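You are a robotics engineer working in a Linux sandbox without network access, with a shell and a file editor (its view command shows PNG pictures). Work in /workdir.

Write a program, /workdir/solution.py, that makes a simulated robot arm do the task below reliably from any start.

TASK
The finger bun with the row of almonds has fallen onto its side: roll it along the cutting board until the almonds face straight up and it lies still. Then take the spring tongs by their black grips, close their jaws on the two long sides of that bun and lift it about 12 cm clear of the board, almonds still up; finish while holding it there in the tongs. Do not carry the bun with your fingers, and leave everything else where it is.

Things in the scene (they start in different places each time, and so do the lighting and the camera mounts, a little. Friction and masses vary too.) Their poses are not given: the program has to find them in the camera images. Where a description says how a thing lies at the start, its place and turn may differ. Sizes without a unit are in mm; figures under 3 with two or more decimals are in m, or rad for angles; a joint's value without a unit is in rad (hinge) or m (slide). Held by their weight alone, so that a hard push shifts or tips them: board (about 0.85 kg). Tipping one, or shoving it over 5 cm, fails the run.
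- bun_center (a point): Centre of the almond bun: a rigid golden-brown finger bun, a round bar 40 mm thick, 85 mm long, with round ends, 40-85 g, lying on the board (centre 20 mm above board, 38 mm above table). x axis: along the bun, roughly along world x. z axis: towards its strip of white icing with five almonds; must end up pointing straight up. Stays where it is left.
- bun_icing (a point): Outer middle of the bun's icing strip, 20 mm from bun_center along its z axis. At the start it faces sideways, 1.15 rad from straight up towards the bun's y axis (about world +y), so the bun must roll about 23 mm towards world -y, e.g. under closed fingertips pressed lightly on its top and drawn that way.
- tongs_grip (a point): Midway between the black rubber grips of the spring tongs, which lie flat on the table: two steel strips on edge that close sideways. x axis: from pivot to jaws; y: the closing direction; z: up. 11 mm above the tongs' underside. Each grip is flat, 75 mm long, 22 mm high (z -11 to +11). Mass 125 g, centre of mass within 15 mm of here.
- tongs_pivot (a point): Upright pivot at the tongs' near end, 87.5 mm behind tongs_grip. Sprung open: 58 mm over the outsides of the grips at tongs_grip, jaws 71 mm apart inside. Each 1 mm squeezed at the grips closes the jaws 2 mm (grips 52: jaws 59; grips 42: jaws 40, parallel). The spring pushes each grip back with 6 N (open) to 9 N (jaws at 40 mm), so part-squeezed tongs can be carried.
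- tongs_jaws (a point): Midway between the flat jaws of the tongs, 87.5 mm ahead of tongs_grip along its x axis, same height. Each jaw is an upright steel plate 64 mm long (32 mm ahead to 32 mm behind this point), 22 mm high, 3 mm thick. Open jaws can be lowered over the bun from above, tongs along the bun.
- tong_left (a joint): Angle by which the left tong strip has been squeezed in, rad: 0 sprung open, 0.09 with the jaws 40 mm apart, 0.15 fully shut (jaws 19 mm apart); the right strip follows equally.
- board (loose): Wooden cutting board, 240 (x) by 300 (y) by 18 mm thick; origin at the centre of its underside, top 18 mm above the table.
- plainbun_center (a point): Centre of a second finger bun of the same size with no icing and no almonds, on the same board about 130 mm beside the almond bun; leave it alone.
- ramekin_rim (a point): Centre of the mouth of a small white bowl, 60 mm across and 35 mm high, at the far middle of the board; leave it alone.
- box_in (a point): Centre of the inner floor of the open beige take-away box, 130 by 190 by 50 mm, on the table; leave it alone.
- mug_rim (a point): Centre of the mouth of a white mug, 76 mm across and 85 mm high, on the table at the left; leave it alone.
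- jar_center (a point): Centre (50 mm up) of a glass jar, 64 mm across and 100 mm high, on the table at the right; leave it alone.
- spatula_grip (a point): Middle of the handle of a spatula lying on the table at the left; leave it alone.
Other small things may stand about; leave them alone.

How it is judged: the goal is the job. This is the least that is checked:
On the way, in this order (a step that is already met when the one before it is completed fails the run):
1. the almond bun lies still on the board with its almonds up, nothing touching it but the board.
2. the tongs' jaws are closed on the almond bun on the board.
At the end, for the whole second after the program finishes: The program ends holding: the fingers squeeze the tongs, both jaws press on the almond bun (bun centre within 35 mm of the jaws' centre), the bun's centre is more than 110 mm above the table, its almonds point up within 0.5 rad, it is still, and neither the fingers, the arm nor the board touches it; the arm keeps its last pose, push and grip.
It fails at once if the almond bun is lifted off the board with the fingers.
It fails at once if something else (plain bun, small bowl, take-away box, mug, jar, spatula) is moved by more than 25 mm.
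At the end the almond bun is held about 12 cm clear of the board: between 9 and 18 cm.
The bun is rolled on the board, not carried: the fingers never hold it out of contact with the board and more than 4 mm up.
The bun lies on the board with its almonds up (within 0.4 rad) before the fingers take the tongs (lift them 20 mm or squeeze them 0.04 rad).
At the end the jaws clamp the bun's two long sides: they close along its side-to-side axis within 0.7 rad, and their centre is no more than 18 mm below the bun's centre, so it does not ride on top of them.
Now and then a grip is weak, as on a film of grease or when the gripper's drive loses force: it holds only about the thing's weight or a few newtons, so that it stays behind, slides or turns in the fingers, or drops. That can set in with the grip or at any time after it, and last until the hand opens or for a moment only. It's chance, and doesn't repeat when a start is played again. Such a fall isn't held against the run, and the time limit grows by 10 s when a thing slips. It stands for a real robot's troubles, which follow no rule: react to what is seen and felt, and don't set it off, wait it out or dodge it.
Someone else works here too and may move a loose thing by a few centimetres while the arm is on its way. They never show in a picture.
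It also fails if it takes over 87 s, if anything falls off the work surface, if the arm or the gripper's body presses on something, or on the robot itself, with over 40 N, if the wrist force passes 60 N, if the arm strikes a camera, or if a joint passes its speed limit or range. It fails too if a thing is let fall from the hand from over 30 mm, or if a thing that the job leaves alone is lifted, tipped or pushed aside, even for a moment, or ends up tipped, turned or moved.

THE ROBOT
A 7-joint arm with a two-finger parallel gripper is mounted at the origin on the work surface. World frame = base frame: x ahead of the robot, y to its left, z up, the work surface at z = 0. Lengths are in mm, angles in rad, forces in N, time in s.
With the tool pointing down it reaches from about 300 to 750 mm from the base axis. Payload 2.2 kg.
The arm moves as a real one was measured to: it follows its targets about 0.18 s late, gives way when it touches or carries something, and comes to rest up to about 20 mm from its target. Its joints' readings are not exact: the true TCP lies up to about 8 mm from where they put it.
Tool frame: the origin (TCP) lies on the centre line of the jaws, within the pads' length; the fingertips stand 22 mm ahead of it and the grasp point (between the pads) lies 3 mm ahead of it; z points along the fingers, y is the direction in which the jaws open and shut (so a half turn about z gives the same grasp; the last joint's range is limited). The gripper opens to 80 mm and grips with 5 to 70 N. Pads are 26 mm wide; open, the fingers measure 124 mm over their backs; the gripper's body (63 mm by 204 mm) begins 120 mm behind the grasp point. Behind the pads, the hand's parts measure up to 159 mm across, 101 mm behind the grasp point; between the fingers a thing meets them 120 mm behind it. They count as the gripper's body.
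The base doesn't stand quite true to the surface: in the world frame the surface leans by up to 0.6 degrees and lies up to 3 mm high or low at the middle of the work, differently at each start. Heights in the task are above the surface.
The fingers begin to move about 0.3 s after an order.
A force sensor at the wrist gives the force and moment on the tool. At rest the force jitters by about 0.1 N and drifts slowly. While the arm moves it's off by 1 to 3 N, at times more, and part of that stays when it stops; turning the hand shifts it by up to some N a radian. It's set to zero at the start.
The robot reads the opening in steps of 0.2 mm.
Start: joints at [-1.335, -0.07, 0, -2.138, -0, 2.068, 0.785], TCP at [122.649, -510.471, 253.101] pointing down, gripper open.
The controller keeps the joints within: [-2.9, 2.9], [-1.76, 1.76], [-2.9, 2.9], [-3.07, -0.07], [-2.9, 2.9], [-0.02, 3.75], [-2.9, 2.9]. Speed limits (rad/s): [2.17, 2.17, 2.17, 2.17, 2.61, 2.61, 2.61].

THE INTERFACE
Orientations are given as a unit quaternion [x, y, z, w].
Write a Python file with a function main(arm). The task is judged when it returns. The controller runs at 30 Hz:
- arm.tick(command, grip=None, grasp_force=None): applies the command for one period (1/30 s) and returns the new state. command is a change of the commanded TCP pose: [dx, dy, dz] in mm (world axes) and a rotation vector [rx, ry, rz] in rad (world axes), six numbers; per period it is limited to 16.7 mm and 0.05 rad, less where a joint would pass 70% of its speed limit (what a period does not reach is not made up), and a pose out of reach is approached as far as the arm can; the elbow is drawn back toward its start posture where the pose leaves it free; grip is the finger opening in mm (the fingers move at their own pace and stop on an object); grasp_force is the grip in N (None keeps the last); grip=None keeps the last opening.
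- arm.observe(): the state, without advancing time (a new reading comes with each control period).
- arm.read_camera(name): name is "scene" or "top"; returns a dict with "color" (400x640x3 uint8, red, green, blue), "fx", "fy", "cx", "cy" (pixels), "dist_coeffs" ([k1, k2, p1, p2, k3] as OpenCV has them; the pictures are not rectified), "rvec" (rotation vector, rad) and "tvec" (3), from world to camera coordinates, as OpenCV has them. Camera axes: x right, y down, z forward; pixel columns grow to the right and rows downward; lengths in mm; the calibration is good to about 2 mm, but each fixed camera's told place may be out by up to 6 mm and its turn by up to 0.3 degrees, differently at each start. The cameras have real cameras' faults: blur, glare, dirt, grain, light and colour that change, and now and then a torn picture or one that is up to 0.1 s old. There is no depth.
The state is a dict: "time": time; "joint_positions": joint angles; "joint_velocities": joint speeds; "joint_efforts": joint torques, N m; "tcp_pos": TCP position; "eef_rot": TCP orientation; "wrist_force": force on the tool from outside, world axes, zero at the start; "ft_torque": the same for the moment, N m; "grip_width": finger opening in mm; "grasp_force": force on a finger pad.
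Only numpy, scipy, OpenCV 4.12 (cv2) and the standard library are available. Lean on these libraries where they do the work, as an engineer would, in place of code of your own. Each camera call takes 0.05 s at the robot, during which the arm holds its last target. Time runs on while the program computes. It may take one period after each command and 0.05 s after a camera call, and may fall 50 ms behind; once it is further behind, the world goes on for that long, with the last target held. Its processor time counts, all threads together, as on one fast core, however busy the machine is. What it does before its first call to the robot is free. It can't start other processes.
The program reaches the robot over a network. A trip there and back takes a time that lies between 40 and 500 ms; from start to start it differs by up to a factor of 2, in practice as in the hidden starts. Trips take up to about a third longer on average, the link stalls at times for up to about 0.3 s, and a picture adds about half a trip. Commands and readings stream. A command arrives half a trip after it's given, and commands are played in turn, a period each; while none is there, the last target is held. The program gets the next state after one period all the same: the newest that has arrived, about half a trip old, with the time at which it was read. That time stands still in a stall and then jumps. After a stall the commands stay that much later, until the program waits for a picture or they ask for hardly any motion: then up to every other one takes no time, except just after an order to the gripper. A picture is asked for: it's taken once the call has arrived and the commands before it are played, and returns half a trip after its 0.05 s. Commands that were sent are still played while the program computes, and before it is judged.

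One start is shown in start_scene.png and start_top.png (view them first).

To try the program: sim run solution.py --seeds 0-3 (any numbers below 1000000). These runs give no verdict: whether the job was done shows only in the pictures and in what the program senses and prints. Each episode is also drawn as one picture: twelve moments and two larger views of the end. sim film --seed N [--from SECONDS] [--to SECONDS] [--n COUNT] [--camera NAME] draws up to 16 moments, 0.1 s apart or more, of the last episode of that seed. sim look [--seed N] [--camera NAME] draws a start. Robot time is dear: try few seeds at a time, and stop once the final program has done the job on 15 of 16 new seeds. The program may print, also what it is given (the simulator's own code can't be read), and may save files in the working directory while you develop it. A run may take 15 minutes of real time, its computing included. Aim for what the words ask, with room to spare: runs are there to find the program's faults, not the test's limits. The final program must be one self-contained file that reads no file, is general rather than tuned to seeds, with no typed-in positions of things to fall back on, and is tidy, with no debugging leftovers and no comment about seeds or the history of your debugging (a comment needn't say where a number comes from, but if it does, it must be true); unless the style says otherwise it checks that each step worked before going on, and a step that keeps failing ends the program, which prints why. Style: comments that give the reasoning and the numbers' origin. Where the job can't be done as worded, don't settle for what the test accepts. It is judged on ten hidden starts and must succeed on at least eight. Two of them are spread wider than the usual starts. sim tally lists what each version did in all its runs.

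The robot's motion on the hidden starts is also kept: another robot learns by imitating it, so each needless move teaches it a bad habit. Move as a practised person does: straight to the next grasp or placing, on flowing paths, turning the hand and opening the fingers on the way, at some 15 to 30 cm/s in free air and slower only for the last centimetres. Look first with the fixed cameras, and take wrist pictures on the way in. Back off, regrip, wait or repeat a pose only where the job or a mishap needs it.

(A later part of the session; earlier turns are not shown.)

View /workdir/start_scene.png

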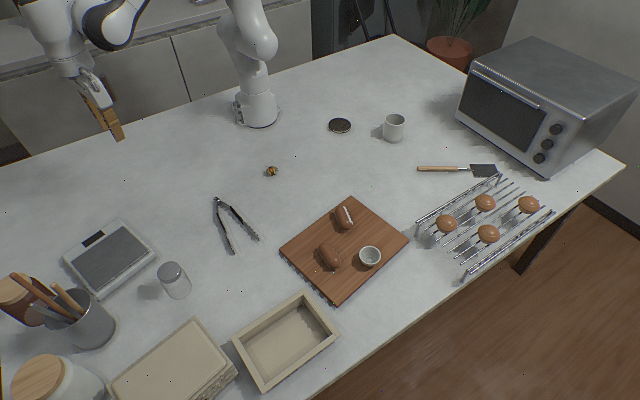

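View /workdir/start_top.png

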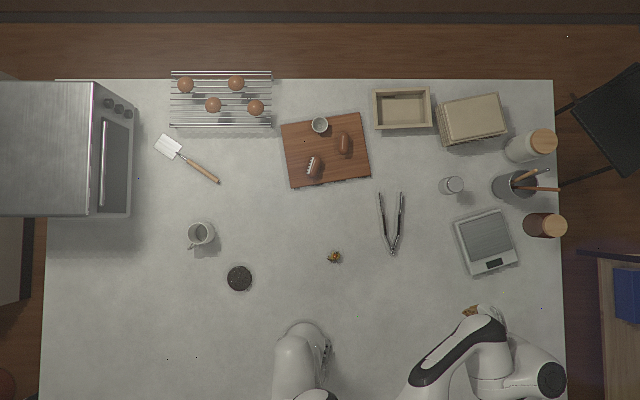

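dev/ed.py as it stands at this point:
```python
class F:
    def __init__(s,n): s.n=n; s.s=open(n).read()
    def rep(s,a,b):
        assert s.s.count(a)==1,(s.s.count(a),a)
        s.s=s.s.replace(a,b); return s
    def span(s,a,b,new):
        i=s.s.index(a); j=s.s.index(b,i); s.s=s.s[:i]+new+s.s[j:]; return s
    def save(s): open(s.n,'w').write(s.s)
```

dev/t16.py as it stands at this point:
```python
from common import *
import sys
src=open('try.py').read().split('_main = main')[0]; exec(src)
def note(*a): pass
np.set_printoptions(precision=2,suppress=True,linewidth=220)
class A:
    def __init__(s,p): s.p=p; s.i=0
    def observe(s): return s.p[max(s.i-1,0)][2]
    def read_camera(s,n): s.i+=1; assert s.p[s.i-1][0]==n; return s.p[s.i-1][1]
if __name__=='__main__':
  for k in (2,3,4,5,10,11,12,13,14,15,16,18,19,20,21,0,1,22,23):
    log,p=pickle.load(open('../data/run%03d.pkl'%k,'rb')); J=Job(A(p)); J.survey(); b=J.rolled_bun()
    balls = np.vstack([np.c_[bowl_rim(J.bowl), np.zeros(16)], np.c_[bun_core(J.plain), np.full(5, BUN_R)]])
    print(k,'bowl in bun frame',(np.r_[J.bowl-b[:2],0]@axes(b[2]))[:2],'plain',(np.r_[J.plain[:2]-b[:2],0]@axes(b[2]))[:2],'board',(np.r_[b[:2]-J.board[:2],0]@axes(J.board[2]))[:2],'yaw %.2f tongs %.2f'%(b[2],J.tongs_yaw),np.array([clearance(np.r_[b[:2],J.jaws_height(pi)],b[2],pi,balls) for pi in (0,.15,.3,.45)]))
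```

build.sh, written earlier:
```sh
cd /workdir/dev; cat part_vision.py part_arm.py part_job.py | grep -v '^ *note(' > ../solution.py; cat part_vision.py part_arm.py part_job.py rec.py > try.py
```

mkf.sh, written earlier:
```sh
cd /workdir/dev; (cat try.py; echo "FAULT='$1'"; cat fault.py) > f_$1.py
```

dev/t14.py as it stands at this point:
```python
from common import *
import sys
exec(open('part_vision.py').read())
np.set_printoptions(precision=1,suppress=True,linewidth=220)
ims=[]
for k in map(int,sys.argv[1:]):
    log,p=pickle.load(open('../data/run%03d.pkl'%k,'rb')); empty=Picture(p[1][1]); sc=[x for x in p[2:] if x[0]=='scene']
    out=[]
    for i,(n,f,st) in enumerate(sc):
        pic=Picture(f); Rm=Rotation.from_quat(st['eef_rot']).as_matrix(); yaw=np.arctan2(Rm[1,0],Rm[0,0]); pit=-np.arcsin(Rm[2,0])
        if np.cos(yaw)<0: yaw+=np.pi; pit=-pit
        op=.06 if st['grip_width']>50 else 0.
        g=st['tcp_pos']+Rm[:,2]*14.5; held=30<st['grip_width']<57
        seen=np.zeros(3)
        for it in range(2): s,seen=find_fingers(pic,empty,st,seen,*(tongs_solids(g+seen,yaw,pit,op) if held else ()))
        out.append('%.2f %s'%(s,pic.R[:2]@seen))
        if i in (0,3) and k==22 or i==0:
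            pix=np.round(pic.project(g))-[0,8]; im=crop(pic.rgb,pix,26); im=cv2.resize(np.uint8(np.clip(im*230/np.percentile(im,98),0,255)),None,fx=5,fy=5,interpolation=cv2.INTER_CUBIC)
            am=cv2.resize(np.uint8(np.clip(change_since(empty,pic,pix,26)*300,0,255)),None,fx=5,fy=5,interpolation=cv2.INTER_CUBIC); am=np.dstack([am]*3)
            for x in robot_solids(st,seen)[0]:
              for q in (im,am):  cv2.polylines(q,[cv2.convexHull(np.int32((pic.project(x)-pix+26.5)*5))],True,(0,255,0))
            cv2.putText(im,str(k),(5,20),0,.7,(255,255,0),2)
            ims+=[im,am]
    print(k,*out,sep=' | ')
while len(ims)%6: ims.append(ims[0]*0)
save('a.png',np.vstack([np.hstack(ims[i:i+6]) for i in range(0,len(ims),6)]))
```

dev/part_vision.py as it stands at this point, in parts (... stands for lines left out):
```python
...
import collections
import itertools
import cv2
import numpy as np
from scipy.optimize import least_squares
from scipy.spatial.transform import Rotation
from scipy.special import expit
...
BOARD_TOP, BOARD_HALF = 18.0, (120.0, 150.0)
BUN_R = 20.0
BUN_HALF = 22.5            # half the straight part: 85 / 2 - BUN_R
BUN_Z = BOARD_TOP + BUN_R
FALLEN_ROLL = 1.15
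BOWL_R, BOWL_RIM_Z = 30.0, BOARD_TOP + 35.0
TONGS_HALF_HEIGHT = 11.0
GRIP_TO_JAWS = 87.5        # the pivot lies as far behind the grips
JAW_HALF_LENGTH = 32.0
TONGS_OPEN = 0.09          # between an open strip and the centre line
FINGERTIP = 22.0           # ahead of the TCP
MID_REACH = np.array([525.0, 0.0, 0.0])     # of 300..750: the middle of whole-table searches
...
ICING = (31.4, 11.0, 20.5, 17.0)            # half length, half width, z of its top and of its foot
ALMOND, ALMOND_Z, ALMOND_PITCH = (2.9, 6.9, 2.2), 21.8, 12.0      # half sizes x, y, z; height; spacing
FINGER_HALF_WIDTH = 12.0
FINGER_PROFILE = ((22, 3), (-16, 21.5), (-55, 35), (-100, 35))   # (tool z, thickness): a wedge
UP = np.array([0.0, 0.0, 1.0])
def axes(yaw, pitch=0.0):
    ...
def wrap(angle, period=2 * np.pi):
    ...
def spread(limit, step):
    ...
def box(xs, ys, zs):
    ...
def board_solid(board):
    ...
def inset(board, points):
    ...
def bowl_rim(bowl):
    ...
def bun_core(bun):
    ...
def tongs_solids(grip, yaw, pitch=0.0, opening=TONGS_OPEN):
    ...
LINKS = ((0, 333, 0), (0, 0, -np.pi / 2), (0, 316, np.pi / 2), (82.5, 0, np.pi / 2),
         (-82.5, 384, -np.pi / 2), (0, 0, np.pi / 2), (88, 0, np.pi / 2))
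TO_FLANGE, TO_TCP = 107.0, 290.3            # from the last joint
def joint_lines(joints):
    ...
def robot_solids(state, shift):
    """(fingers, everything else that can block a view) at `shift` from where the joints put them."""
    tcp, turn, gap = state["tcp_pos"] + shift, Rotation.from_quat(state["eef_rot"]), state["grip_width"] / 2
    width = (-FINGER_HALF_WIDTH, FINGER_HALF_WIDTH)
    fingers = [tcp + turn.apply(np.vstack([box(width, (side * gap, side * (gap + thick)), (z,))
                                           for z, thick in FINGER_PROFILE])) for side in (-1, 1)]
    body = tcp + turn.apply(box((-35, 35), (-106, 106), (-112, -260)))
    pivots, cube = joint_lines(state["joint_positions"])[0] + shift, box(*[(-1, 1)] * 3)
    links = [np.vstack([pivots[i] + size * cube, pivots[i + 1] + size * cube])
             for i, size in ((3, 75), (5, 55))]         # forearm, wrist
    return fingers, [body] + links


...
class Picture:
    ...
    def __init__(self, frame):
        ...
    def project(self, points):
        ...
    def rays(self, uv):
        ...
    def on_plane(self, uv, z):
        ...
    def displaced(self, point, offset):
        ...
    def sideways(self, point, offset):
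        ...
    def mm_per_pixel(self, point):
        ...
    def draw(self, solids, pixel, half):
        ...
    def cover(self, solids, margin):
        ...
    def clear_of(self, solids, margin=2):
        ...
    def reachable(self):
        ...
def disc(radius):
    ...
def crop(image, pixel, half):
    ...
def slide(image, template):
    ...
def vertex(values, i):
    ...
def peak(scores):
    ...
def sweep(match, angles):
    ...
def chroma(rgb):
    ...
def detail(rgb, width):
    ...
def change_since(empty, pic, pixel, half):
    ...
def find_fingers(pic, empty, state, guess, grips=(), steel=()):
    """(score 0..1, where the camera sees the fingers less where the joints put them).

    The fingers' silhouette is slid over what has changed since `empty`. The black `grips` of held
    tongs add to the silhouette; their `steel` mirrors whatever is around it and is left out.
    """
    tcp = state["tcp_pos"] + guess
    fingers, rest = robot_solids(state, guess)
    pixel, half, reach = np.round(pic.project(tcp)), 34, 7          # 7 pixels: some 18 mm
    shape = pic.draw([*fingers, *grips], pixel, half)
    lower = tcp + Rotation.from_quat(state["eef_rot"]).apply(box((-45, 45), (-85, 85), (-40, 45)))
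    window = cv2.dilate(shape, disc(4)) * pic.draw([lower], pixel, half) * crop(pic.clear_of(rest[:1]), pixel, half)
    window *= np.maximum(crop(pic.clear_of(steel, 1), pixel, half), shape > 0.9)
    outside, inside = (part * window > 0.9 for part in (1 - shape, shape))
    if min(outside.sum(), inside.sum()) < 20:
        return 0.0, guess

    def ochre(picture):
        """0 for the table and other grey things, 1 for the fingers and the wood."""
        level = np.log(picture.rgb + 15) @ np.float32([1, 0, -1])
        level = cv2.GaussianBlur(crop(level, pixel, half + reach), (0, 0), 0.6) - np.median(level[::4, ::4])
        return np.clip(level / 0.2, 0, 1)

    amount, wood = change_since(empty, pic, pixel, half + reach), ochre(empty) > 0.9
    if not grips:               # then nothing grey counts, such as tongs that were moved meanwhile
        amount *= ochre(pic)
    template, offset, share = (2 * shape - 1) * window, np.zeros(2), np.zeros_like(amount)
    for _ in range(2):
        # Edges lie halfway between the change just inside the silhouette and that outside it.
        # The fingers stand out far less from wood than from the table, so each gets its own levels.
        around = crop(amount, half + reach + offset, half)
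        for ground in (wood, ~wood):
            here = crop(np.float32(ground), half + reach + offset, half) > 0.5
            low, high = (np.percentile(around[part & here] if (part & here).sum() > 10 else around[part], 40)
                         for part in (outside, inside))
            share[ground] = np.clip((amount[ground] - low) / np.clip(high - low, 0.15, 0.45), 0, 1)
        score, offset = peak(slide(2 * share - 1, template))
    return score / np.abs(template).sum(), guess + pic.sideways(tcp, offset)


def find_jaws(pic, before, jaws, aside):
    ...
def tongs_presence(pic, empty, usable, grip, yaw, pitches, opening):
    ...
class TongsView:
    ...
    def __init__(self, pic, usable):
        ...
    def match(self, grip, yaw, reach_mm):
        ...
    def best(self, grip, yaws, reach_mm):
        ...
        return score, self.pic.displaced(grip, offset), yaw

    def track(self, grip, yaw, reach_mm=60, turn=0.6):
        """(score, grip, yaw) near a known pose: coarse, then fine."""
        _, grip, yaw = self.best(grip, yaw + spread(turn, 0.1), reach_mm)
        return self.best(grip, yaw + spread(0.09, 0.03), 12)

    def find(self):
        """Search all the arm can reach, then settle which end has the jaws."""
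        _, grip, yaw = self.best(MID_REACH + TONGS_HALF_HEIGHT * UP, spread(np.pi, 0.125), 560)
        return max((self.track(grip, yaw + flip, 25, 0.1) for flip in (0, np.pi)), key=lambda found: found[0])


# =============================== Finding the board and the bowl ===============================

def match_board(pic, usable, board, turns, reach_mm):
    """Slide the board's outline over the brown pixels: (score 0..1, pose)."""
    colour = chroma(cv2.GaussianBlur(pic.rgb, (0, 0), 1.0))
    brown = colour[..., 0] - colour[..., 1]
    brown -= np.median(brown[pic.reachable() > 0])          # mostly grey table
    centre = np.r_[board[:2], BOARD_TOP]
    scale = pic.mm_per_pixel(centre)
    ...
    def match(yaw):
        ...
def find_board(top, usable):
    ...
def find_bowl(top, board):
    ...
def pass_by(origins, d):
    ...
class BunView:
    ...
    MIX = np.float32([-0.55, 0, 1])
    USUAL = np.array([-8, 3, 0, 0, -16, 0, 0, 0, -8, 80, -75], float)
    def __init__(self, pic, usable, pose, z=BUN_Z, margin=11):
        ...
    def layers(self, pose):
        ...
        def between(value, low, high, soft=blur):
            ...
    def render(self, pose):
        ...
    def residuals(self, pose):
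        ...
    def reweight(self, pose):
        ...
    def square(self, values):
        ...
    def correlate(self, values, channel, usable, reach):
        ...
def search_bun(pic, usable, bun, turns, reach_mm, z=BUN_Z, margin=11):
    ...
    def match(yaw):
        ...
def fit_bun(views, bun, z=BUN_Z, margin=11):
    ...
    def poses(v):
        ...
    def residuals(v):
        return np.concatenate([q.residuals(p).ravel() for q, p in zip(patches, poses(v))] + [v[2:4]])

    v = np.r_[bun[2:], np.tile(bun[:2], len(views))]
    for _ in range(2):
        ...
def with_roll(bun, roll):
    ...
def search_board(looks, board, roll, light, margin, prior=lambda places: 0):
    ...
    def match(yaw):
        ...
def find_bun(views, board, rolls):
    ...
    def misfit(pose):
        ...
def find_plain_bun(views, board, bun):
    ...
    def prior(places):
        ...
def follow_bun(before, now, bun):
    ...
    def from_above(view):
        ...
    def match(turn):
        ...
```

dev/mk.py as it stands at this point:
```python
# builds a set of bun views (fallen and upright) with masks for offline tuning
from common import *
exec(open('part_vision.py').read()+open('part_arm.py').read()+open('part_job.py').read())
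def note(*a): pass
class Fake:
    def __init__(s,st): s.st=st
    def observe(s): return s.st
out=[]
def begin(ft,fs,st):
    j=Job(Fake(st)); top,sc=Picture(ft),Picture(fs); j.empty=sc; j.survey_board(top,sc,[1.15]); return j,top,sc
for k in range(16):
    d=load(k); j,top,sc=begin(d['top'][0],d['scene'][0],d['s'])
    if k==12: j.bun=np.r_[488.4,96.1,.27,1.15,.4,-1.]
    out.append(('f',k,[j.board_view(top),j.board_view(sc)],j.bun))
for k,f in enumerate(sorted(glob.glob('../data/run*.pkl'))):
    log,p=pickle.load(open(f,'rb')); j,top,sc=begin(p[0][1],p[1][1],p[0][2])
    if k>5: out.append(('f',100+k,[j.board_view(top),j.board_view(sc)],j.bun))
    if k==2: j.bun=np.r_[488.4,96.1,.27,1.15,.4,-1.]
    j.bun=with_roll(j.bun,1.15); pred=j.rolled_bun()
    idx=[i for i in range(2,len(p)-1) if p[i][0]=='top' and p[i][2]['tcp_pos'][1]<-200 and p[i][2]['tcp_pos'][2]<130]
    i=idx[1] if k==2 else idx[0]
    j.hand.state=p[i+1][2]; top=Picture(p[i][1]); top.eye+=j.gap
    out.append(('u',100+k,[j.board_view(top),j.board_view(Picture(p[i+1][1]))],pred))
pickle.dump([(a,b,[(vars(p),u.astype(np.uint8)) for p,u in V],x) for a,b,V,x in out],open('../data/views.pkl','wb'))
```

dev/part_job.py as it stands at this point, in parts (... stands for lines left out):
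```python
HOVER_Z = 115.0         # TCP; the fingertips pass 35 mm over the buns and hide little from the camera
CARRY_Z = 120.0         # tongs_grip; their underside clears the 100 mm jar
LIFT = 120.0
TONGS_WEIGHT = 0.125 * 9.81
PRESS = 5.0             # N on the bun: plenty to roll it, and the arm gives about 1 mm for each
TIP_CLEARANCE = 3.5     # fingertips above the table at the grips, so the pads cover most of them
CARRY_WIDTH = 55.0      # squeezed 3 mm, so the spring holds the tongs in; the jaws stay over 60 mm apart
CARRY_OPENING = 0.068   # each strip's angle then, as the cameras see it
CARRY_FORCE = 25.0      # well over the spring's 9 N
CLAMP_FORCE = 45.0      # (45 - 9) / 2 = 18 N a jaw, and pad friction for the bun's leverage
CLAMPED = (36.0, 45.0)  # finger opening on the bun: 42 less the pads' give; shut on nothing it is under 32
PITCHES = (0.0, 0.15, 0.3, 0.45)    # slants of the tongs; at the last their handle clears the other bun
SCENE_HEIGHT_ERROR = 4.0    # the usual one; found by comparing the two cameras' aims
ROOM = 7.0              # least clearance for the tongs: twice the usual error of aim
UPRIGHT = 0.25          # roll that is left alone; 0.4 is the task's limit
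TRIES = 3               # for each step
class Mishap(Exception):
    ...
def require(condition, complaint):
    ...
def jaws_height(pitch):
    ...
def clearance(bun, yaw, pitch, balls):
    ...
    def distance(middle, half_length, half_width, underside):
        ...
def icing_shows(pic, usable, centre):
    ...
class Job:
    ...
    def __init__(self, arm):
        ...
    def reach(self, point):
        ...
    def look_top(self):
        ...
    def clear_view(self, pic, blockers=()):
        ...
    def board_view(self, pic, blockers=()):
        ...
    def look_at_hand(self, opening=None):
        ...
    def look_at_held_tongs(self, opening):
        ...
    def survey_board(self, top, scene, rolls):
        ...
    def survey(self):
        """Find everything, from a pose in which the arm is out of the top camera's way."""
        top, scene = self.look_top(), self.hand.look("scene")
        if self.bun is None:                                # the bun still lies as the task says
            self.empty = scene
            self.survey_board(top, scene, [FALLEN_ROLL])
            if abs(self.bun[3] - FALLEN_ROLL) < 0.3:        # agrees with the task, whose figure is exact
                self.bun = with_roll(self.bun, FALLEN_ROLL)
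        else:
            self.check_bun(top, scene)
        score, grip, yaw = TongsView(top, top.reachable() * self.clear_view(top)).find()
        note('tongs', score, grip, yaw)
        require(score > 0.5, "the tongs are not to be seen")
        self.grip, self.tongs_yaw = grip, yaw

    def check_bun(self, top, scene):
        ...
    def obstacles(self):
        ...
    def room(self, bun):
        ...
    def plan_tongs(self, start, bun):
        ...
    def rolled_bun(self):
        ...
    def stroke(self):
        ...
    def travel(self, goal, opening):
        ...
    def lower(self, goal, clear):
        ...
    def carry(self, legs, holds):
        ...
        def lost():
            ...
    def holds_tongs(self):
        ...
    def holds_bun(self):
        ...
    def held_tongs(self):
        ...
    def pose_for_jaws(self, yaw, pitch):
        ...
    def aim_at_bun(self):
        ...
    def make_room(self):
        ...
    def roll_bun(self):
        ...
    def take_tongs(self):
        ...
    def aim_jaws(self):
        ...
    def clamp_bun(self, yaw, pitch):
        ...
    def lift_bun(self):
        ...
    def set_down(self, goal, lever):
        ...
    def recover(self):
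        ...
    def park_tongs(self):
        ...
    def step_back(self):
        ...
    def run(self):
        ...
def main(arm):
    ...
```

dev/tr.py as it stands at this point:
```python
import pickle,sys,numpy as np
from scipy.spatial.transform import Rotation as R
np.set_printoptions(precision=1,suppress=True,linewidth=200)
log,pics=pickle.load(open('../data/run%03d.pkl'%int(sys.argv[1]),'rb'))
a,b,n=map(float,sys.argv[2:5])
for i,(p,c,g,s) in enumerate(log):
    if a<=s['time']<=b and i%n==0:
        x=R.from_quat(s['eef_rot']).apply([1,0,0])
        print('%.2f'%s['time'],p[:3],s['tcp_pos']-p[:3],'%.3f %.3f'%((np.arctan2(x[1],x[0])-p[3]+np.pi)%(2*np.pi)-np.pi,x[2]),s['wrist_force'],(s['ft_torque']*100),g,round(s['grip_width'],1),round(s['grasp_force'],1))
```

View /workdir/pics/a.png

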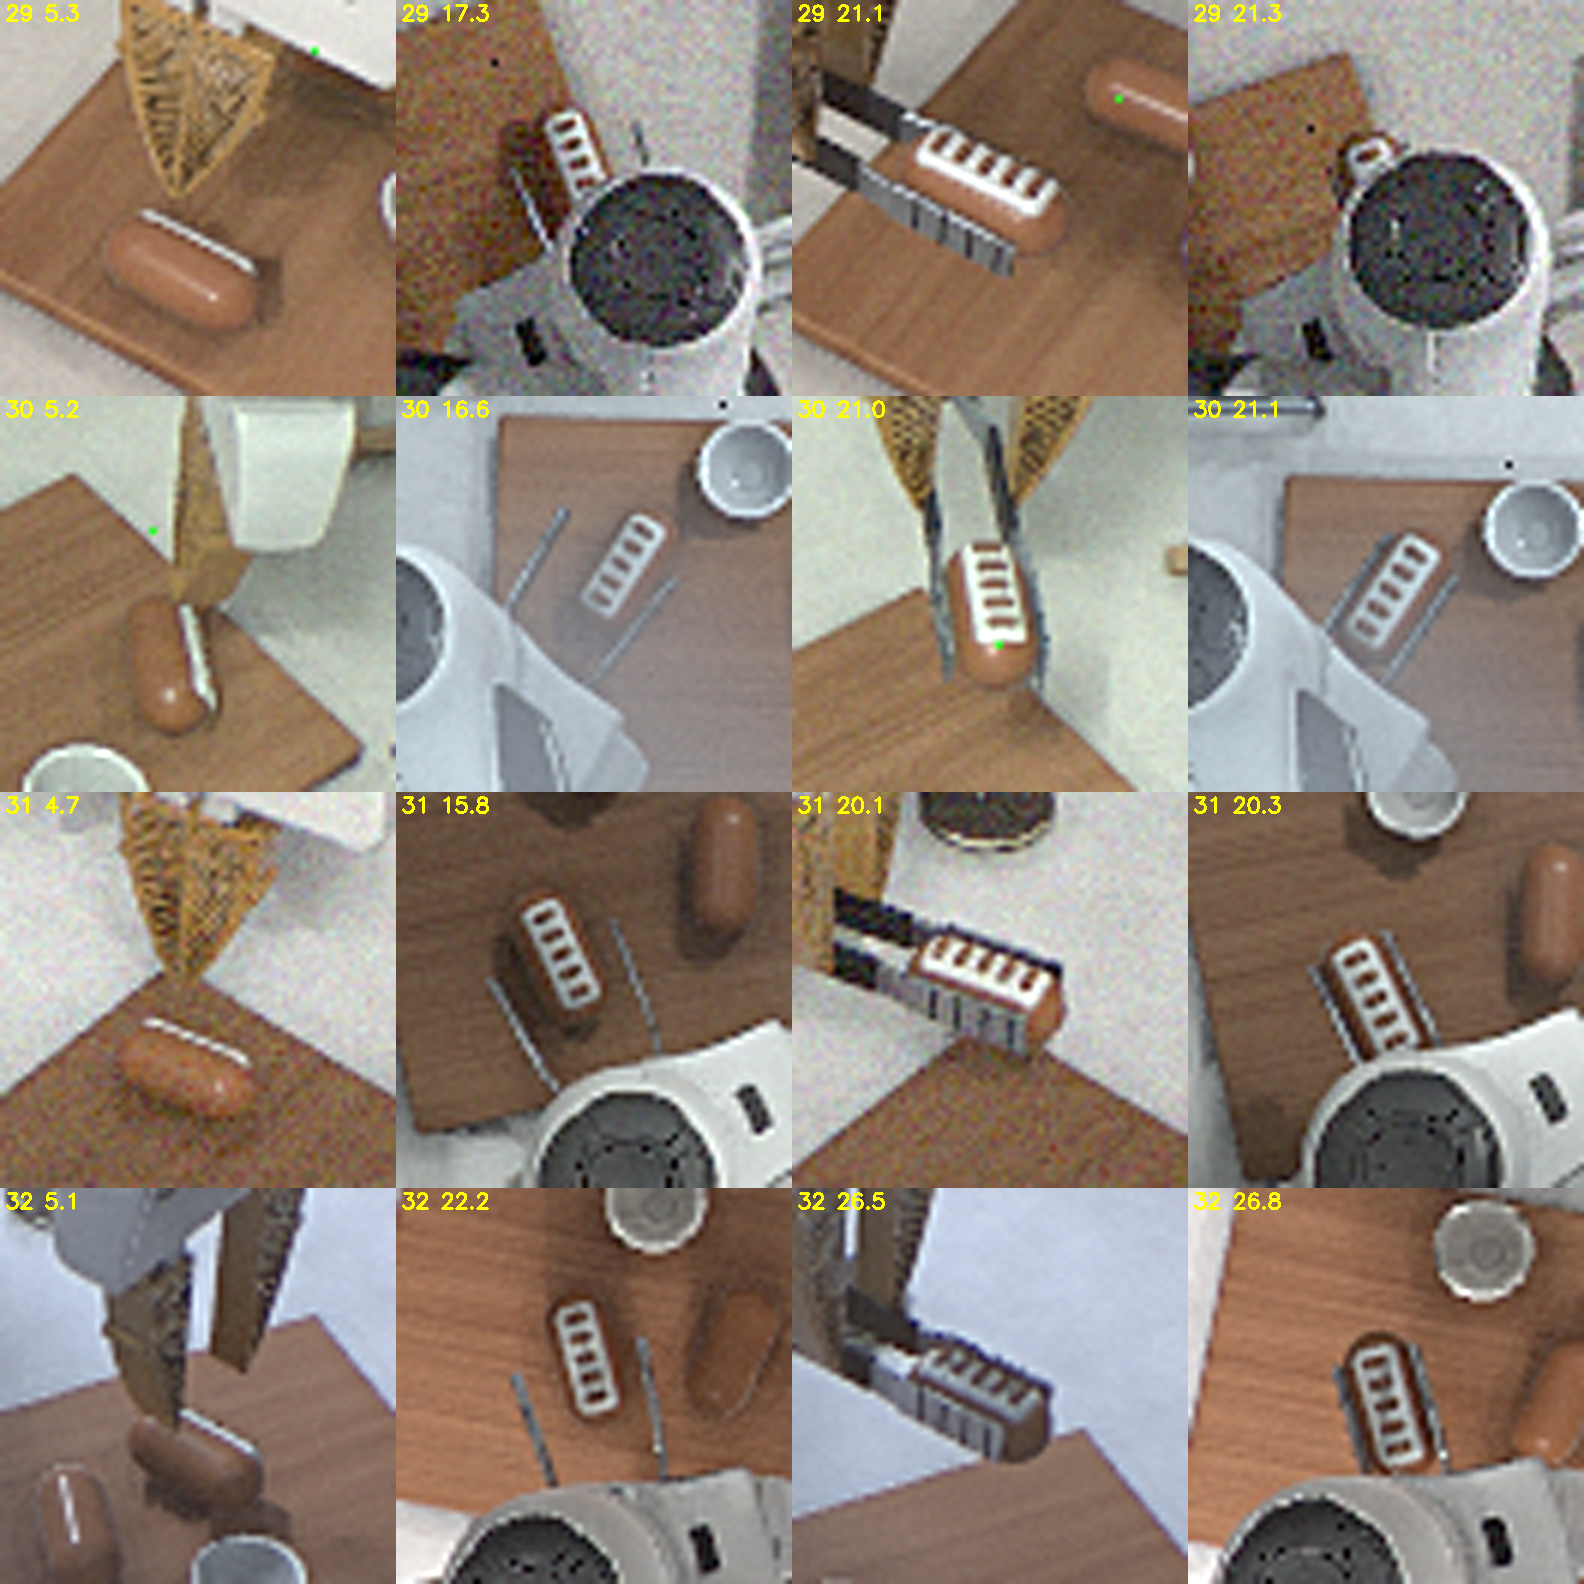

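```bash
cd /workdir/dev; python3 - <<'E'
from ed import F
f=F('part_vision.py')
f.rep("box((-35, 35), (-106, 106), (-112, -260))","box((-31.5, 31.5), (-102, 102), (-117, -260))")
f.rep("crop(pic.clear_of(rest[:1]), pixel, half)","crop(pic.clear_of(rest[:1], 1), pixel, half)")
f.rep("if min(outside.sum(), inside.sum()) < 20:","if min(outside.sum(), inside.sum()) <= 10:")
f.save()
E
python3 t14.py 30 12 19 8 23 29 22 32 11
```

View /workdir/pics/a.png

```text
30 | 0.78 [2.  2.4] | 0.94 [ 6.9 -2.1] | 0.85 [3.4 4.2] | 0.84 [3.2 4.6]
12 | 0.97 [-4.   2.5] | 0.96 [ 4.3 -0.6] | 0.86 [-0.9  1.7] | 0.81 [-1.5 -0.6] | 0.76 [-1.8 -0. ] | 0.82 [-2.1  1.4]
19 | 0.85 [-3.4 -2.8] | 0.97 [ 3.4 -4.4] | 0.91 [-3.9  1.4] | 0.86 [-3.  -0.2]
8 | 0.97 [-3.5 -6.3] | 0.95 [ 2.1 -7.8] | 0.83 [-2.9 -7.4] | 0.83 [-4.8 -6.2]
23 | 0.61 [-5.9 -2. ] | 0.93 [ 2.4 -4.8] | 0.91 [-4.  -3.8] | 0.92 [ 3.  -5.2] | 0.88 [-4.1 -3.8] | 0.85 [-3.8 -3.6]
29 | 0.67 [-6.2 -6.6] | 0.92 [-0.1 -8.3] | 0.90 [-3.2 -6.5] | 0.93 [-3.  -5.3]
22 | 0.84 [-3.5  3.6] | 0.94 [2.7 0.2] | 0.97 [2.8 0.7] | 0.62 [-4.3  3.9] | 0.94 [2.6 0.9] | 0.73 [-1.9  1.1] | 0.97 [2.7 0.5] | 0.71 [-1.9  0.7] | 0.97 [2.6 0.3] | 0.69 [-1.7  0.7]
32 | 0.73 [-0.9 -1.8] | 0.85 [ 2.6 -2.2] | 0.84 [-0.6  2.2] | 0.77 [-0.8  2.4]
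11 | 0.86 [-2.5 -4.7] | 0.97 [ 4.5 -5. ] | 0.89 [ 3.3 -4.9] | 0.75 [ 0.6 -8.2] | 0.72 [ 0.9 -6.8] | 0.93 [ 1.9 -3.6]
```

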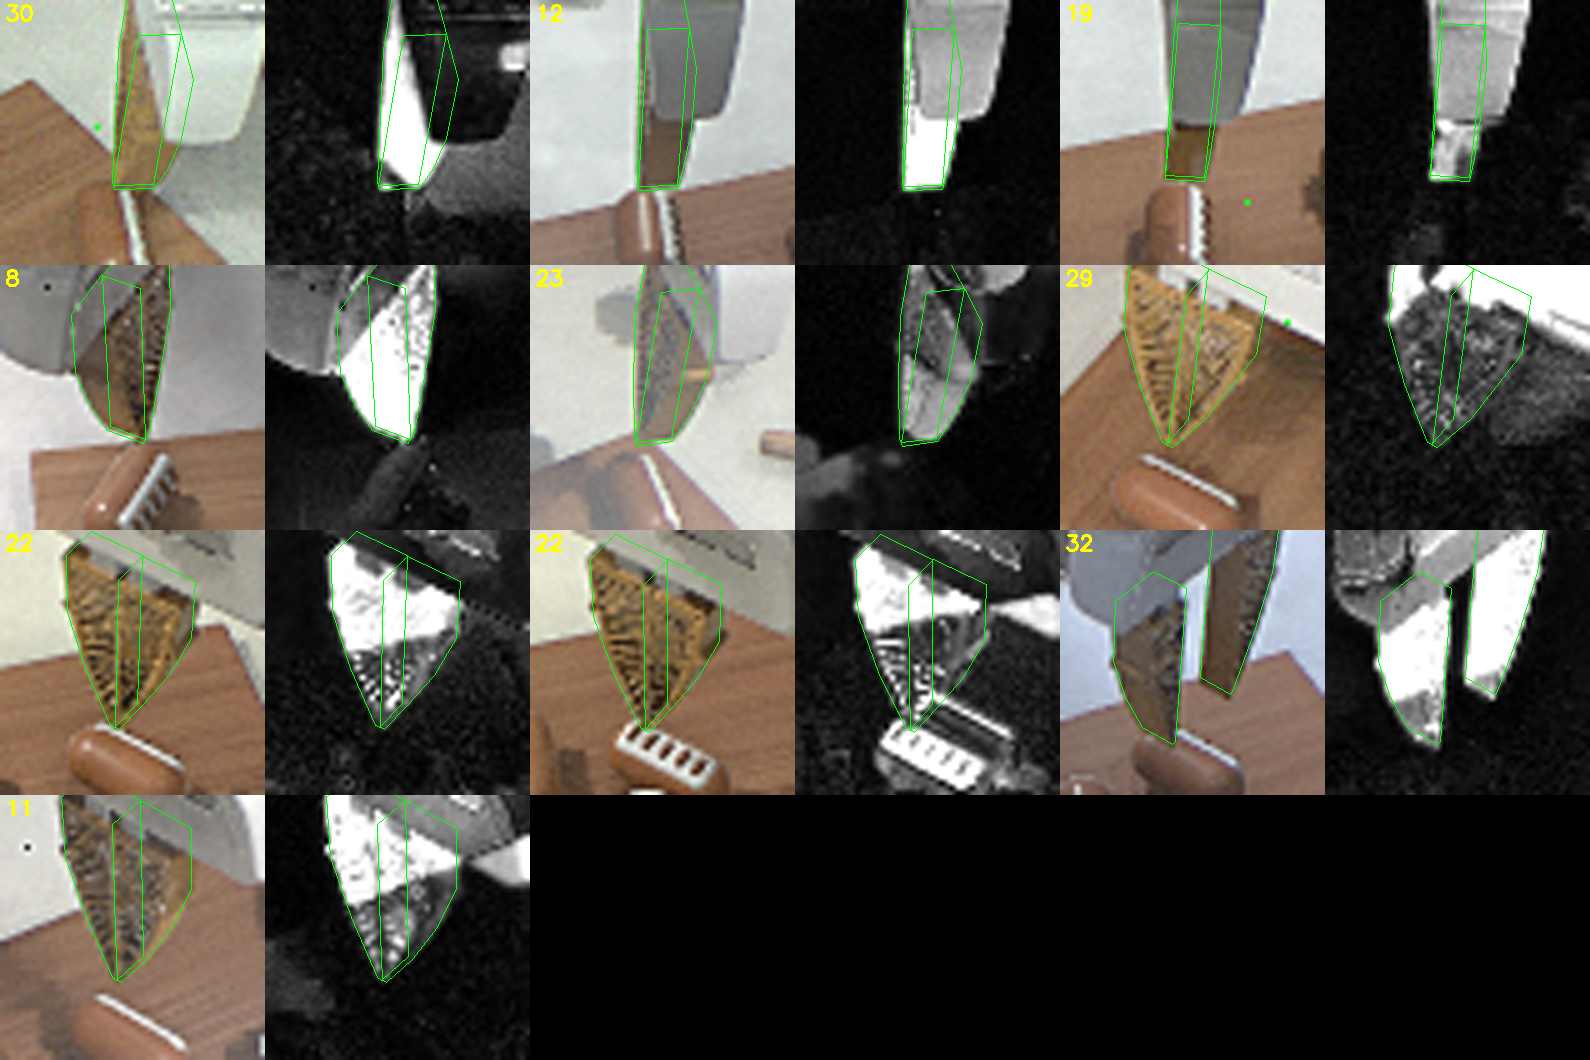

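```bash
cd /workdir/dev; sh build.sh; sed -i 's/grip=59 if/grip=68 if/' fault.py; for f in drop stay sag; do sh mkf.sh $f; done; cd ..; sim run dev/f_drop.py --seeds 22; sim run dev/f_stay.py --seeds 23; sim run dev/f_sag.py --seeds 24
```

```text
seed 22: ran (53.68 s, 3.08 s of it while the program computed)
  peaks (forces smoothed over 0.04 s; joint_speed as a share of its limit): {'wrist_N': 7.15, 'joint_speed': 0.7}
  printed:
    0.0 survey 0.68 [586.56  92.71   0.6    1.05   0.77   0.51] [602.57 -13.27  -0.24] [-2.04  3.34  0.  ]
    0.0 tongs 0.65 [ 833.08 -210.25   11.  ] 1.73
    0.0 room 13.90 25.63
    5.0 fingers 0.94 [-4.56 -1.37  2.7 ]
    5.0 follow 0.98 [ 0.12 -0.04 -0.    0.    0.    0.  ]
    6.9 touch [ 1.74 -1.12  0.7 ]
    8.6 rolled [0.13 0.94 0.4 ]
    12.1 fingers 0.96 [-4.96  1.03  4.13]
    12.1 check 0.88 [2.5  1.23 0.02 0.   0.   0.  ]
    12.1 fit [-192.07  185.57    0.02   -0.06   -0.36   -0.19]
    12.1 tongs 0.52 [-69.44   6.81   0.  ] 0.19
    12.1 plan 1.92 0.61 0.00
    15.7 gripped [-49.99  45.48   0.02] 54.95 0.28
    15.7 s: the fingers did not close on the tongs
    FAULT drop 18.1
    19.9 check 0.00 [17.46 17.61 -0.2   0.    0.    0.  ]
    19.9 survey 0.81 [602.12  74.51   0.61  -0.04   0.75   0.52] [602.64 -14.97  -0.27] [-2.07  3.21  0.  ]
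    19.9 tongs 0.65 [ 832.92 -210.3    11.  ] 1.72
    24.9 fingers 0.96 [-4.5   1.11  3.83]
    24.9 tongs 0.50 [-69.49   6.55   0.  ] 0.23
    25.1 s: the tongs are no longer where they were
    28.4 check 0.94 [ 0.03  0.12 -0.    0.    0.    0.  ]
    28.4 fit [ 1.22 -0.47 -0.   -0.   -0.02 -0.02]
    28.4 tongs 0.65 [ 832.9  -210.55   11.  ] 1.72
    32.6 fingers 0.96 [-4.51  1.36  3.96]
    32.6 tongs 0.52 [-69.79  10.16   0.  ] 0.19
    32.6 plan 1.91 0.61 0.45
    36.2 gripped [-63.42  48.16   0.03] 54.95 0.13
    36.2 s: the fingers did not close on the tongs
    40.5 check 0.95 [ 0.27 -0.35 -0.01  0.    0.    0.  ]
    40.5 fit [ 0.32 -0.35 -0.    0.01 -0.03 -0.04]
    40.5 tongs 0.66 [ 833.29 -210.41   11.  ] 1.73
    44.5 fingers 0.95 [-4.38  1.26  3.81]
    44.5 tongs 0.52 [-70.03   6.18   0.  ] 0.16
    44.5 plan 1.89 0.61 0.45
    48.1 gripped [-71.13  51.42   0.55] 54.95 0.00
    48.1 s: the fingers did not close on the tongs
    Gave up: the fingers did not close on the tongs, 3 times.
    run 33
seed 22 drawn, picture: /workdir/pics/film_72_22.png
1 run
seed 23: ran (27.02 s, 0.97 s of it while the program computed)
  peaks (forces smoothed over 0.04 s; joint_speed as a share of its limit): {'wrist_N': 7.34, 'joint_speed': 0.46}; upsets: ['tongs was moved 27 mm at 9.8 s']
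  printed:
    0.0 survey 0.75 [487.86 176.79   0.21   1.17   0.69  -0.74] [521.46 291.71   0.02] [-3.41  8.47  0.  ]
    0.0 tongs 0.80 [ 560.39 -295.04   11.  ] 1.40
    0.0 room 70.58 51.58
    4.8 fingers 0.89 [-2.8  -2.55  0.87]
    4.8 follow 0.99 [ 0.34 -0.04  0.    0.    0.    0.  ]
    6.1 touch [ 0.26 -0.06  3.18]
    7.8 rolled [3.43 0.7  0.85]
    10.9 fingers 0.90 [1.26 4.19 1.1 ]
    10.9 check 0.91 [ 4.23  0.33 -0.03  0.    0.    0.  ]
    10.9 fit [ 4.55 -1.23 -0.03 -0.02  0.12  0.12]
    10.9 tongs 0.90 [23.72 20.02  0.  ] 0.01
    10.9 plan 1.41 0.18 0.00
    FAULT stay 13.7
    13.8 gripped [ 2.49 -0.04  2.89] 55.73 6.23
    14.4 s: the tongs slipped from the fingers
    15.7 fingers 0.89 [-3.33  3.2   4.08]
    15.7 tongs 0.91 [-4.67 -0.6   0.  ] 0.02
    15.7 plan 1.43 0.18 0.00
    18.2 gripped [ 2.69 -0.47  2.8 ] 55.58 6.25
    21.2 fingers 0.81 [-3.78  2.81  4.23]
    21.2 dip 0.00 0.67 0.67
    21.2 bun 0.94 [ 0.88 -1.65  0.01  0.    0.    0.  ]
    21.2 aim 0.33 -2.51 0.91 5.99 ray 0.83 table 3.18
    23.8 clamped [-0.64  0.12  0.5 ] 39.41 44.94
    25.4 fingers 0.85 [-2.79  1.49  2.84]
    25.4 dip 0.00 0.71 0.71
    25.4 lifted [0.78 0.91 0.85] roll was -0.02
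    Done: the bun is held in the tongs, almonds up.
    run 34
seed 23 drawn, picture: /workdir/pics/film_73_23.png
1 run
seed 24: ran (38.28 s, 1.23 s of it while the program computed)
  peaks (forces smoothed over 0.04 s; joint_speed as a share of its limit): {'wrist_N': 5.3, 'joint_speed': 0.42}; upsets: ['tongs was moved 35 mm at 9.1 s']
  printed:
    0.0 survey 0.52 [488.19 115.    -0.15   1.17   0.28   0.8 ] [509.38 213.27   0.05] [ 4.75 -8.5   0.  ]
    0.0 tongs 0.86 [ 452.25 -343.14   11.  ] -2.68
    0.0 room 61.18 42.10
    4.7 fingers 0.93 [-2.93 -3.53  0.26]
    4.7 follow 0.98 [ 0.4   0.02 -0.    0.    0.    0.  ]
    6.1 touch [-1.06  0.11  3.94]
    7.8 rolled [ 3.77 -0.23 -0.24]
    10.4 fingers 0.97 [2.23 5.02 1.04]
    10.4 check 0.88 [ 5.22  0.24 -0.    0.    0.    0.  ]
    10.4 fit [ 6.3  -0.92 -0.01 -0.01 -0.07 -0.17]
    10.4 tongs 0.92 [-27.11 -14.12   0.  ] -0.01
    10.4 plan -2.69 -0.17 0.00
    13.1 gripped [0.84 0.77 0.11] 55.89 5.69
    16.4 fingers 0.91 [ 0.31 -5.1  -2.94]
    16.4 dip 0.00 0.66 0.66
    16.4 bun 0.92 [ 0.67 -0.91  0.01  0.    0.    0.  ]
    16.4 aim 0.30 2.11 0.81 0.18 ray 0.53 table 3.94
    19.0 clamped [0.71 0.08 0.67] 39.25 44.98
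    FAULT sag 19.0
    19.2 s: the bun slipped from the jaws
    26.6 fingers 0.97 [3.09 5.36 0.6 ]
    26.6 check 0.90 [1.01 2.65 0.01 0.   0.   0.  ]
    26.6 fit [ 0.4   2.77  0.01  0.03 -0.06 -0.05]
    26.6 tongs 0.91 [6.13 9.59 0.  ] -0.01
    26.6 plan 0.44 -0.15 0.00
    29.4 gripped [-2.87  2.16  0.07] 55.73 5.78
    32.5 fingers 0.91 [ 0.96 -5.57 -3.66]
    32.5 dip 0.00 0.66 0.66
    32.5 bun 0.91 [ 0.22 -0.8   0.01  0.    0.    0.  ]
    32.5 aim 0.29 3.73 0.85 -1.26 ray 0.55 table 3.94
    35.1 clamped [0.44 0.84 0.88] 39.25 44.95
    36.6 fingers 0.88 [ 0.84 -5.22 -3.39]
    36.6 dip 0.00 0.66 0.66
    36.6 lifted [0.68 0.89 0.87] roll was 0.01
    Done: the bun is held in the tongs, almonds up.
    run 35
seed 24 drawn, picture: /workdir/pics/film_74_24.png
1 run
```

```bash
cd /workdir/dev; python3 - <<'E'
from t16 import *
log,p=pickle.load(open('../data/run033.pkl','rb')); top=Picture(p[0][1]); J=Job(A(p)); T=TongsView(top,top.reachable()*J.clear_view(top))
save('a.png',cv2.resize(np.vstack([np.hstack([p[0][1]['color'],p[1][1]['color']]),np.hstack([np.uint8(np.dstack([T.dark*600]*3).clip(0,255)),p[4][1]['color']])]),None,fx=1.5,fy=1.5,interpolation=cv2.INTER_CUBIC))
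E
```

View /workdir/pics/a.png

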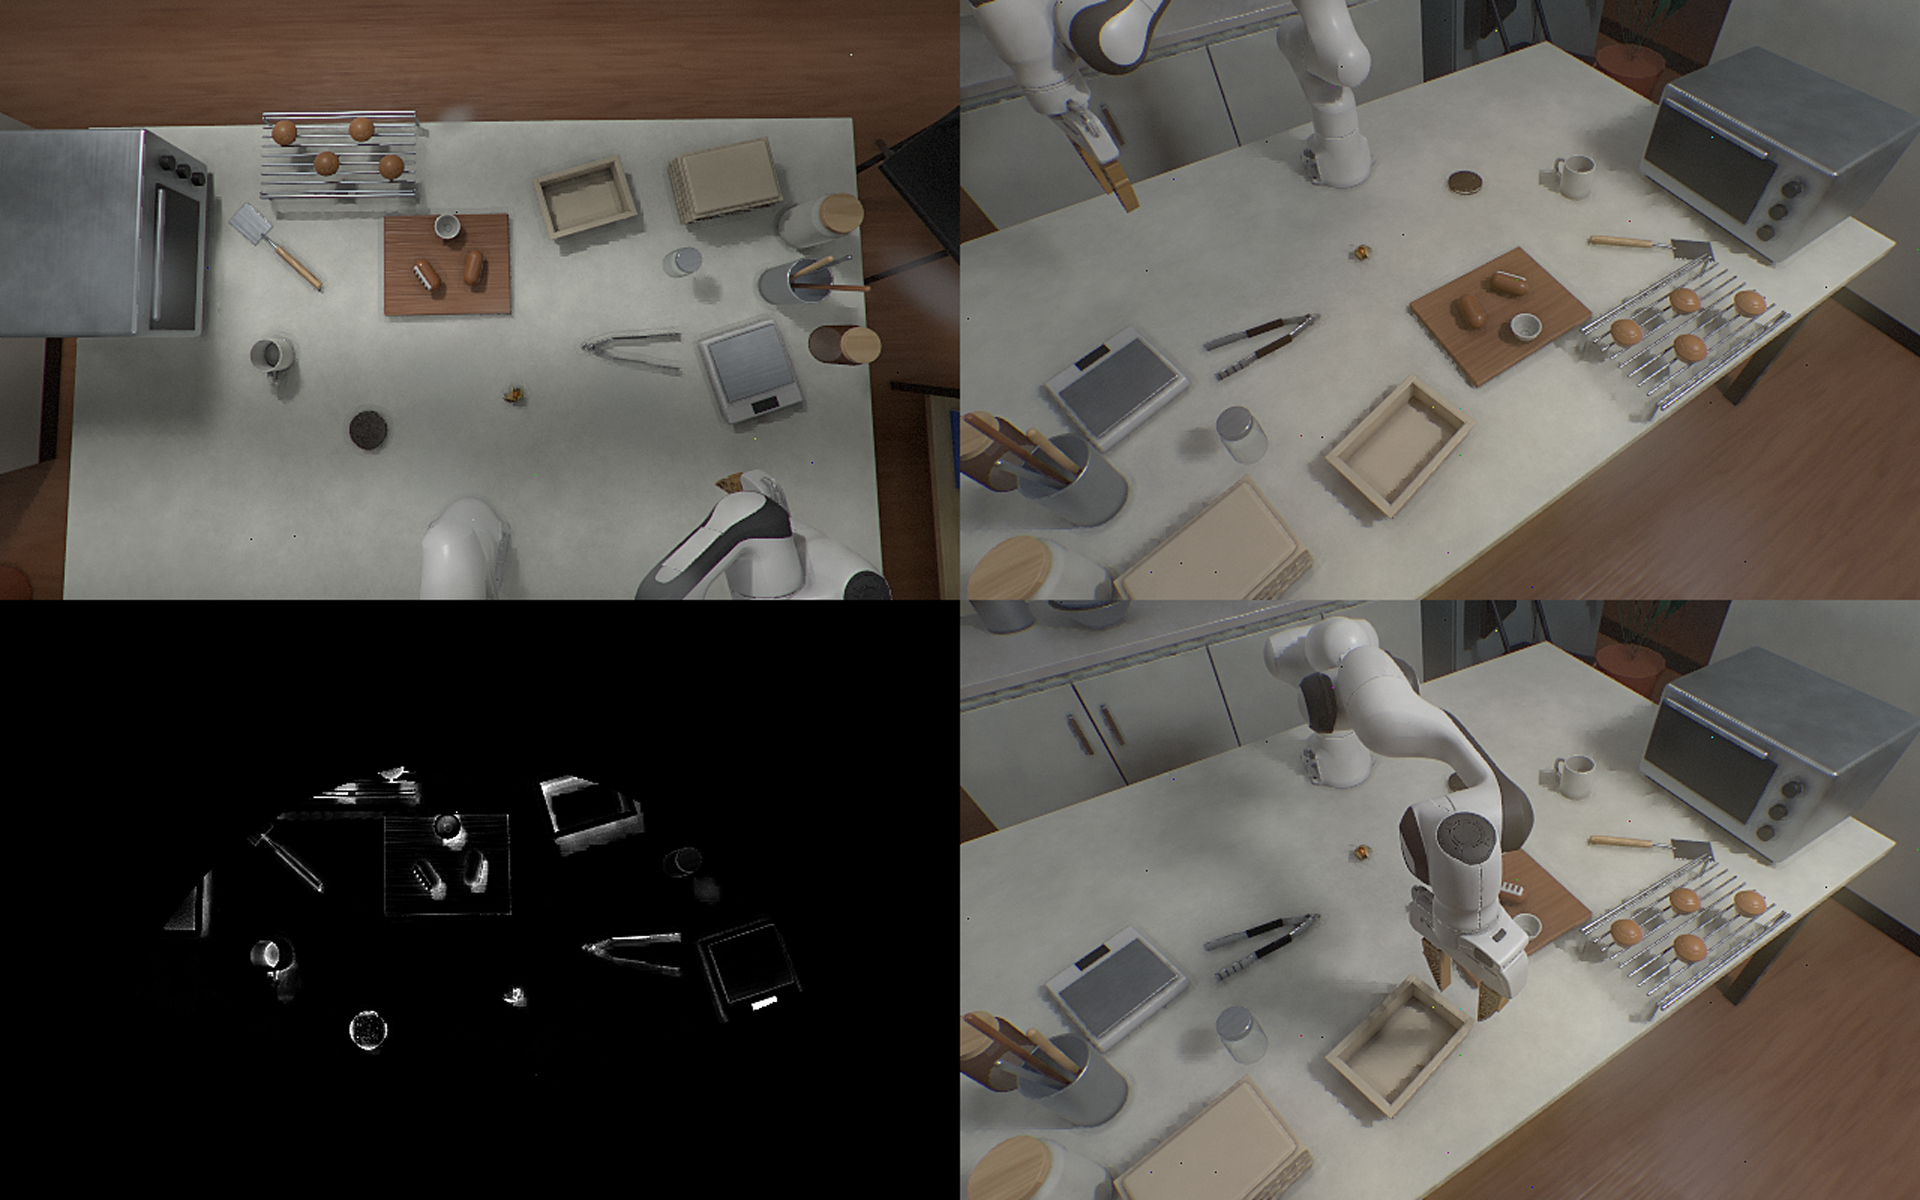

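```bash
cd /workdir/dev; python3 - <<'E'
from ed import F
f=F('part_vision.py')
f.span("    def find(self):","\n\n# =============================== Finding the board",'''    def candidates(self, count):
        """(grip, yaw) of the best few matches anywhere, well apart."""
        middle, yaws = MID_REACH + TONGS_HALF_HEIGHT * UP, spread(np.pi, 0.125)
        maps = np.array([self.match(middle, yaw, 560) for yaw in yaws])
        scores, found = maps.max(0), []
        for _ in range(count):
            v, u = np.unravel_index(scores.argmax(), scores.shape)
            found.append((self.pic.displaced(middle, np.array([u, v]) - len(scores) // 2), yaws[maps[:, v, u].argmax()]))
            cv2.circle(scores, (int(u), int(v)), 30, 0, -1)
        return found


def find_tongs(top, scene):
    """(score, grip, yaw). A glint can turn the grips grey in one view, so that a box's edge
    matches better; both views therefore vote on the place, and on which end has the jaws."""
    votes = []
    for (grip, yaw), flip in itertools.product(top.candidates(6), (0, np.pi)):
        score, grip, yaw = top.best(grip, yaw + flip + spread(0.08, 0.08), 25)
        votes.append(((score + scene.best(grip, [yaw], 20)[0]) / 2, grip, yaw))
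    _, grip, yaw = max(votes, key=lambda vote: vote[0])
    VOTES[:]=votes
    return max((view.track(grip, yaw, 20, 0.1) for view in (top, scene)), key=lambda found: found[0])
''')
f.rep('''        return np.concatenate([q.residuals(p).ravel() for q, p in zip(patches, poses(v))] + [v[2:4]])

    v = np.r_[bun[2:], np.tile(bun[:2], len(views))]
''','''        # The last two terms hold what the pixels leave free, as when a view is blocked.
        return np.concatenate([q.residuals(p).ravel() for q, p in zip(patches, poses(v))] + [v[2:4], v - first])

    v = first = np.r_[bun[2:], np.tile(bun[:2], len(views))]
''')
f.save()
f=F('part_job.py')
f.rep("TongsView(top, top.reachable() * self.clear_view(top)).find()","find_tongs(*(TongsView(pic, pic.reachable() * self.clear_view(pic)) for pic in (top, scene)))").save()
E
sh build.sh; cat > t27.py <<'E'
from t16 import *
import t16,time
t16.VOTES=[]
def starts():
    for k in range(25):
        d=load(k); yield [('top',d['top'][0],d['s']),('scene',d['scene'][0],d['s'])]
    for k in (22,23,28,33,34,35): yield pickle.load(open('../data/run%03d.pkl'%k,'rb'))[1]
for k,p in enumerate(starts()):
    J=Job(A(p)); t=time.time(); J.survey(); t=time.time()-t; V=t16.VOTES; i=np.argmax([v[0] for v in V])
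    print(k,'%.2f'%t,J.grip,'%.2f'%J.tongs_yaw,'rank',i//2,'best %.2f flip %.2f other %.2f'%(V[i][0],V[i^1][0],max(v[0] for v in V if np.linalg.norm(v[1]-V[i][1])>50)),J.bun)
E
python3 t27.py
```

```text
0 0.86 [ 444.65 -267.61   11.  ] 3.10 rank 0 best 0.82 flip 0.65 other 0.71 [502.42 118.4    0.87   1.15  -0.39   0.84]
1 0.85 [ 533.13 -256.02   11.  ] 2.21 rank 0 best 0.83 flip 0.63 other 0.64 [531.91  68.31  -0.59   1.15  -0.7    0.14]
2 0.81 [ 533.51 -343.45   11.  ] -0.15 rank 0 best 0.84 flip 0.62 other 0.63 [602.04 112.81  -0.27   1.15   0.17   1.  ]
3 0.80 [ 487.82 -288.67   11.  ] 1.96 rank 0 best 0.82 flip 0.67 other 0.57 [575.09  44.95   0.3    1.15   0.94   0.98]
4 0.81 [ 495.93 -345.22   11.  ] 2.84 rank 0 best 0.84 flip 0.59 other 0.59 [505.3  -43.14  -1.06   1.15  -0.53  -0.16]
5 0.85 [ 495.27 -364.14   11.  ] 1.30 rank 0 best 0.86 flip 0.71 other 0.64 [555.6   63.16   0.13   1.15  -0.14   1.07]
6 0.77 [ 582.88 -364.16   11.  ] -1.79 rank 0 best 0.87 flip 0.70 other 0.66 [448.71 207.74   0.63   1.15  -0.82  -0.11]
7 0.80 [ 447.42 -321.5    11.  ] 2.39 rank 0 best 0.83 flip 0.67 other 0.61 [535.56 -63.28   0.24   1.15   0.67   0.14]
8 0.79 [ 453.61 -250.45   11.  ] -1.35 rank 0 best 0.87 flip 0.69 other 0.54 [557.47 183.59   0.17   1.15  -0.23  -0.78]
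9 0.76 [ 556.33 -411.01   11.  ] 1.05 rank 0 best 0.89 flip 0.75 other 0.65 [532.   210.49   0.71   1.15  -0.42   0.67]
10 0.79 [ 509.67 -316.95   11.  ] -2.76 rank 0 best 0.88 flip 0.71 other 0.70 [625.68  -4.43  -0.07   1.15  -0.73   0.52]
11 0.74 [ 551.06 -256.58   11.  ] -2.93 rank 0 best 0.87 flip 0.66 other 0.52 [500.34  96.1    0.04   1.15  -0.11  -0.53]
12 0.77 [ 574.11 -290.81   11.  ] 1.33 rank 0 best 0.87 flip 0.70 other 0.57 [489.4   95.56   0.28   1.15   0.26  -1.12]
13 0.75 [ 437.59 -380.07   11.  ] -0.49 rank 0 best 0.87 flip 0.70 other 0.70 [576.36  67.51  -0.68   1.15  -0.09   0.56]
14 0.75 [ 521.34 -325.45   11.  ] 0.72 rank 0 best 0.84 flip 0.70 other 0.53 [494.44  52.37   0.45   1.15   0.8   -0.65]
15 0.84 [ 552.52 -304.69   11.  ] 0.01 rank 0 best 0.83 flip 0.62 other 0.62 [594.51 155.37  -0.08   1.15   0.61  -1.  ]
16 0.78 [ 433.91 -408.49   11.  ] 1.15 rank 0 best 0.81 flip 0.70 other 0.52 [594.17 183.31   0.02   1.15   0.56  -0.8 ]
17 0.80 [ 451.78 -363.57   11.  ] -0.04 rank 0 best 0.82 flip 0.52 other 0.57 [539.57  41.83   0.19   1.15  -1.67   1.41]
18 0.77 [ 499.01 -183.73   11.  ] -0.11 rank 0 best 0.82 flip 0.59 other 0.62 [491.76  37.83   0.57   1.15   0.88  -0.69]
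19 0.79 [ 589.25 -316.84   11.  ] 1.46 rank 0 best 0.88 flip 0.69 other 0.50 [657.79  82.73  -0.57   1.15   0.31  -0.81]
20 0.81 [ 451.43 -284.37   11.  ] 1.55 rank 0 best 0.80 flip 0.66 other 0.62 [617.25  25.93  -0.44   1.15  -0.79  -1.23]
21 0.76 [ 421.1  -346.56   11.  ] 0.09 rank 0 best 0.76 flip 0.65 other 0.68 [482.54 199.65  -0.43   1.15   0.16  -1.66]
22 0.80 [ 429.81 -269.33   11.  ] 1.59 rank 0 best 0.82 flip 0.67 other 0.65 [533.76 -48.63  -0.37   1.15   1.17   1.11]
23 0.81 [ 471.47 -234.16   11.  ] -2.50 rank 0 best 0.82 flip 0.69 other 0.63 [650.86  -7.38   0.36   1.15   0.36  -1.11]
24 0.77 [ 480.65 -293.56   11.  ] 0.70 rank 0 best 0.85 flip 0.71 other 0.52 [501.36 120.49   0.25   1.15  -0.86  -0.06]
25 0.77 [ 441.   -314.31   11.  ] -2.92 rank 0 best 0.89 flip 0.69 other 0.63 [571.51   1.58   0.29   1.15  -0.37  -0.49]
26 0.77 [ 477.78 -387.25   11.  ] 0.57 rank 0 best 0.86 flip 0.69 other 0.58 [573.99 277.86  -0.51   1.15   0.62   0.09]
27 0.79 [ 515.28 -208.88   11.  ] 1.10 rank 0 best 0.89 flip 0.71 other 0.58 [526.04 196.12   0.33   1.15  -0.67  -0.18]
28 0.85 [ 408.95 -375.5    11.  ] -1.62 rank 1 best 0.74 flip 0.63 other 0.55 [587.08  92.02   0.6    1.15   0.78   0.5 ]
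29 0.75 [ 563.24 -292.06   11.  ] 1.40 rank 0 best 0.84 flip 0.73 other 0.54 [487.84 176.92   0.21   1.15   0.68  -0.74]
30 0.80 [ 457.17 -342.8    11.  ] -2.68 rank 0 best 0.87 flip 0.73 other 0.61 [488.24 115.16  -0.15   1.15   0.27   0.77]
```

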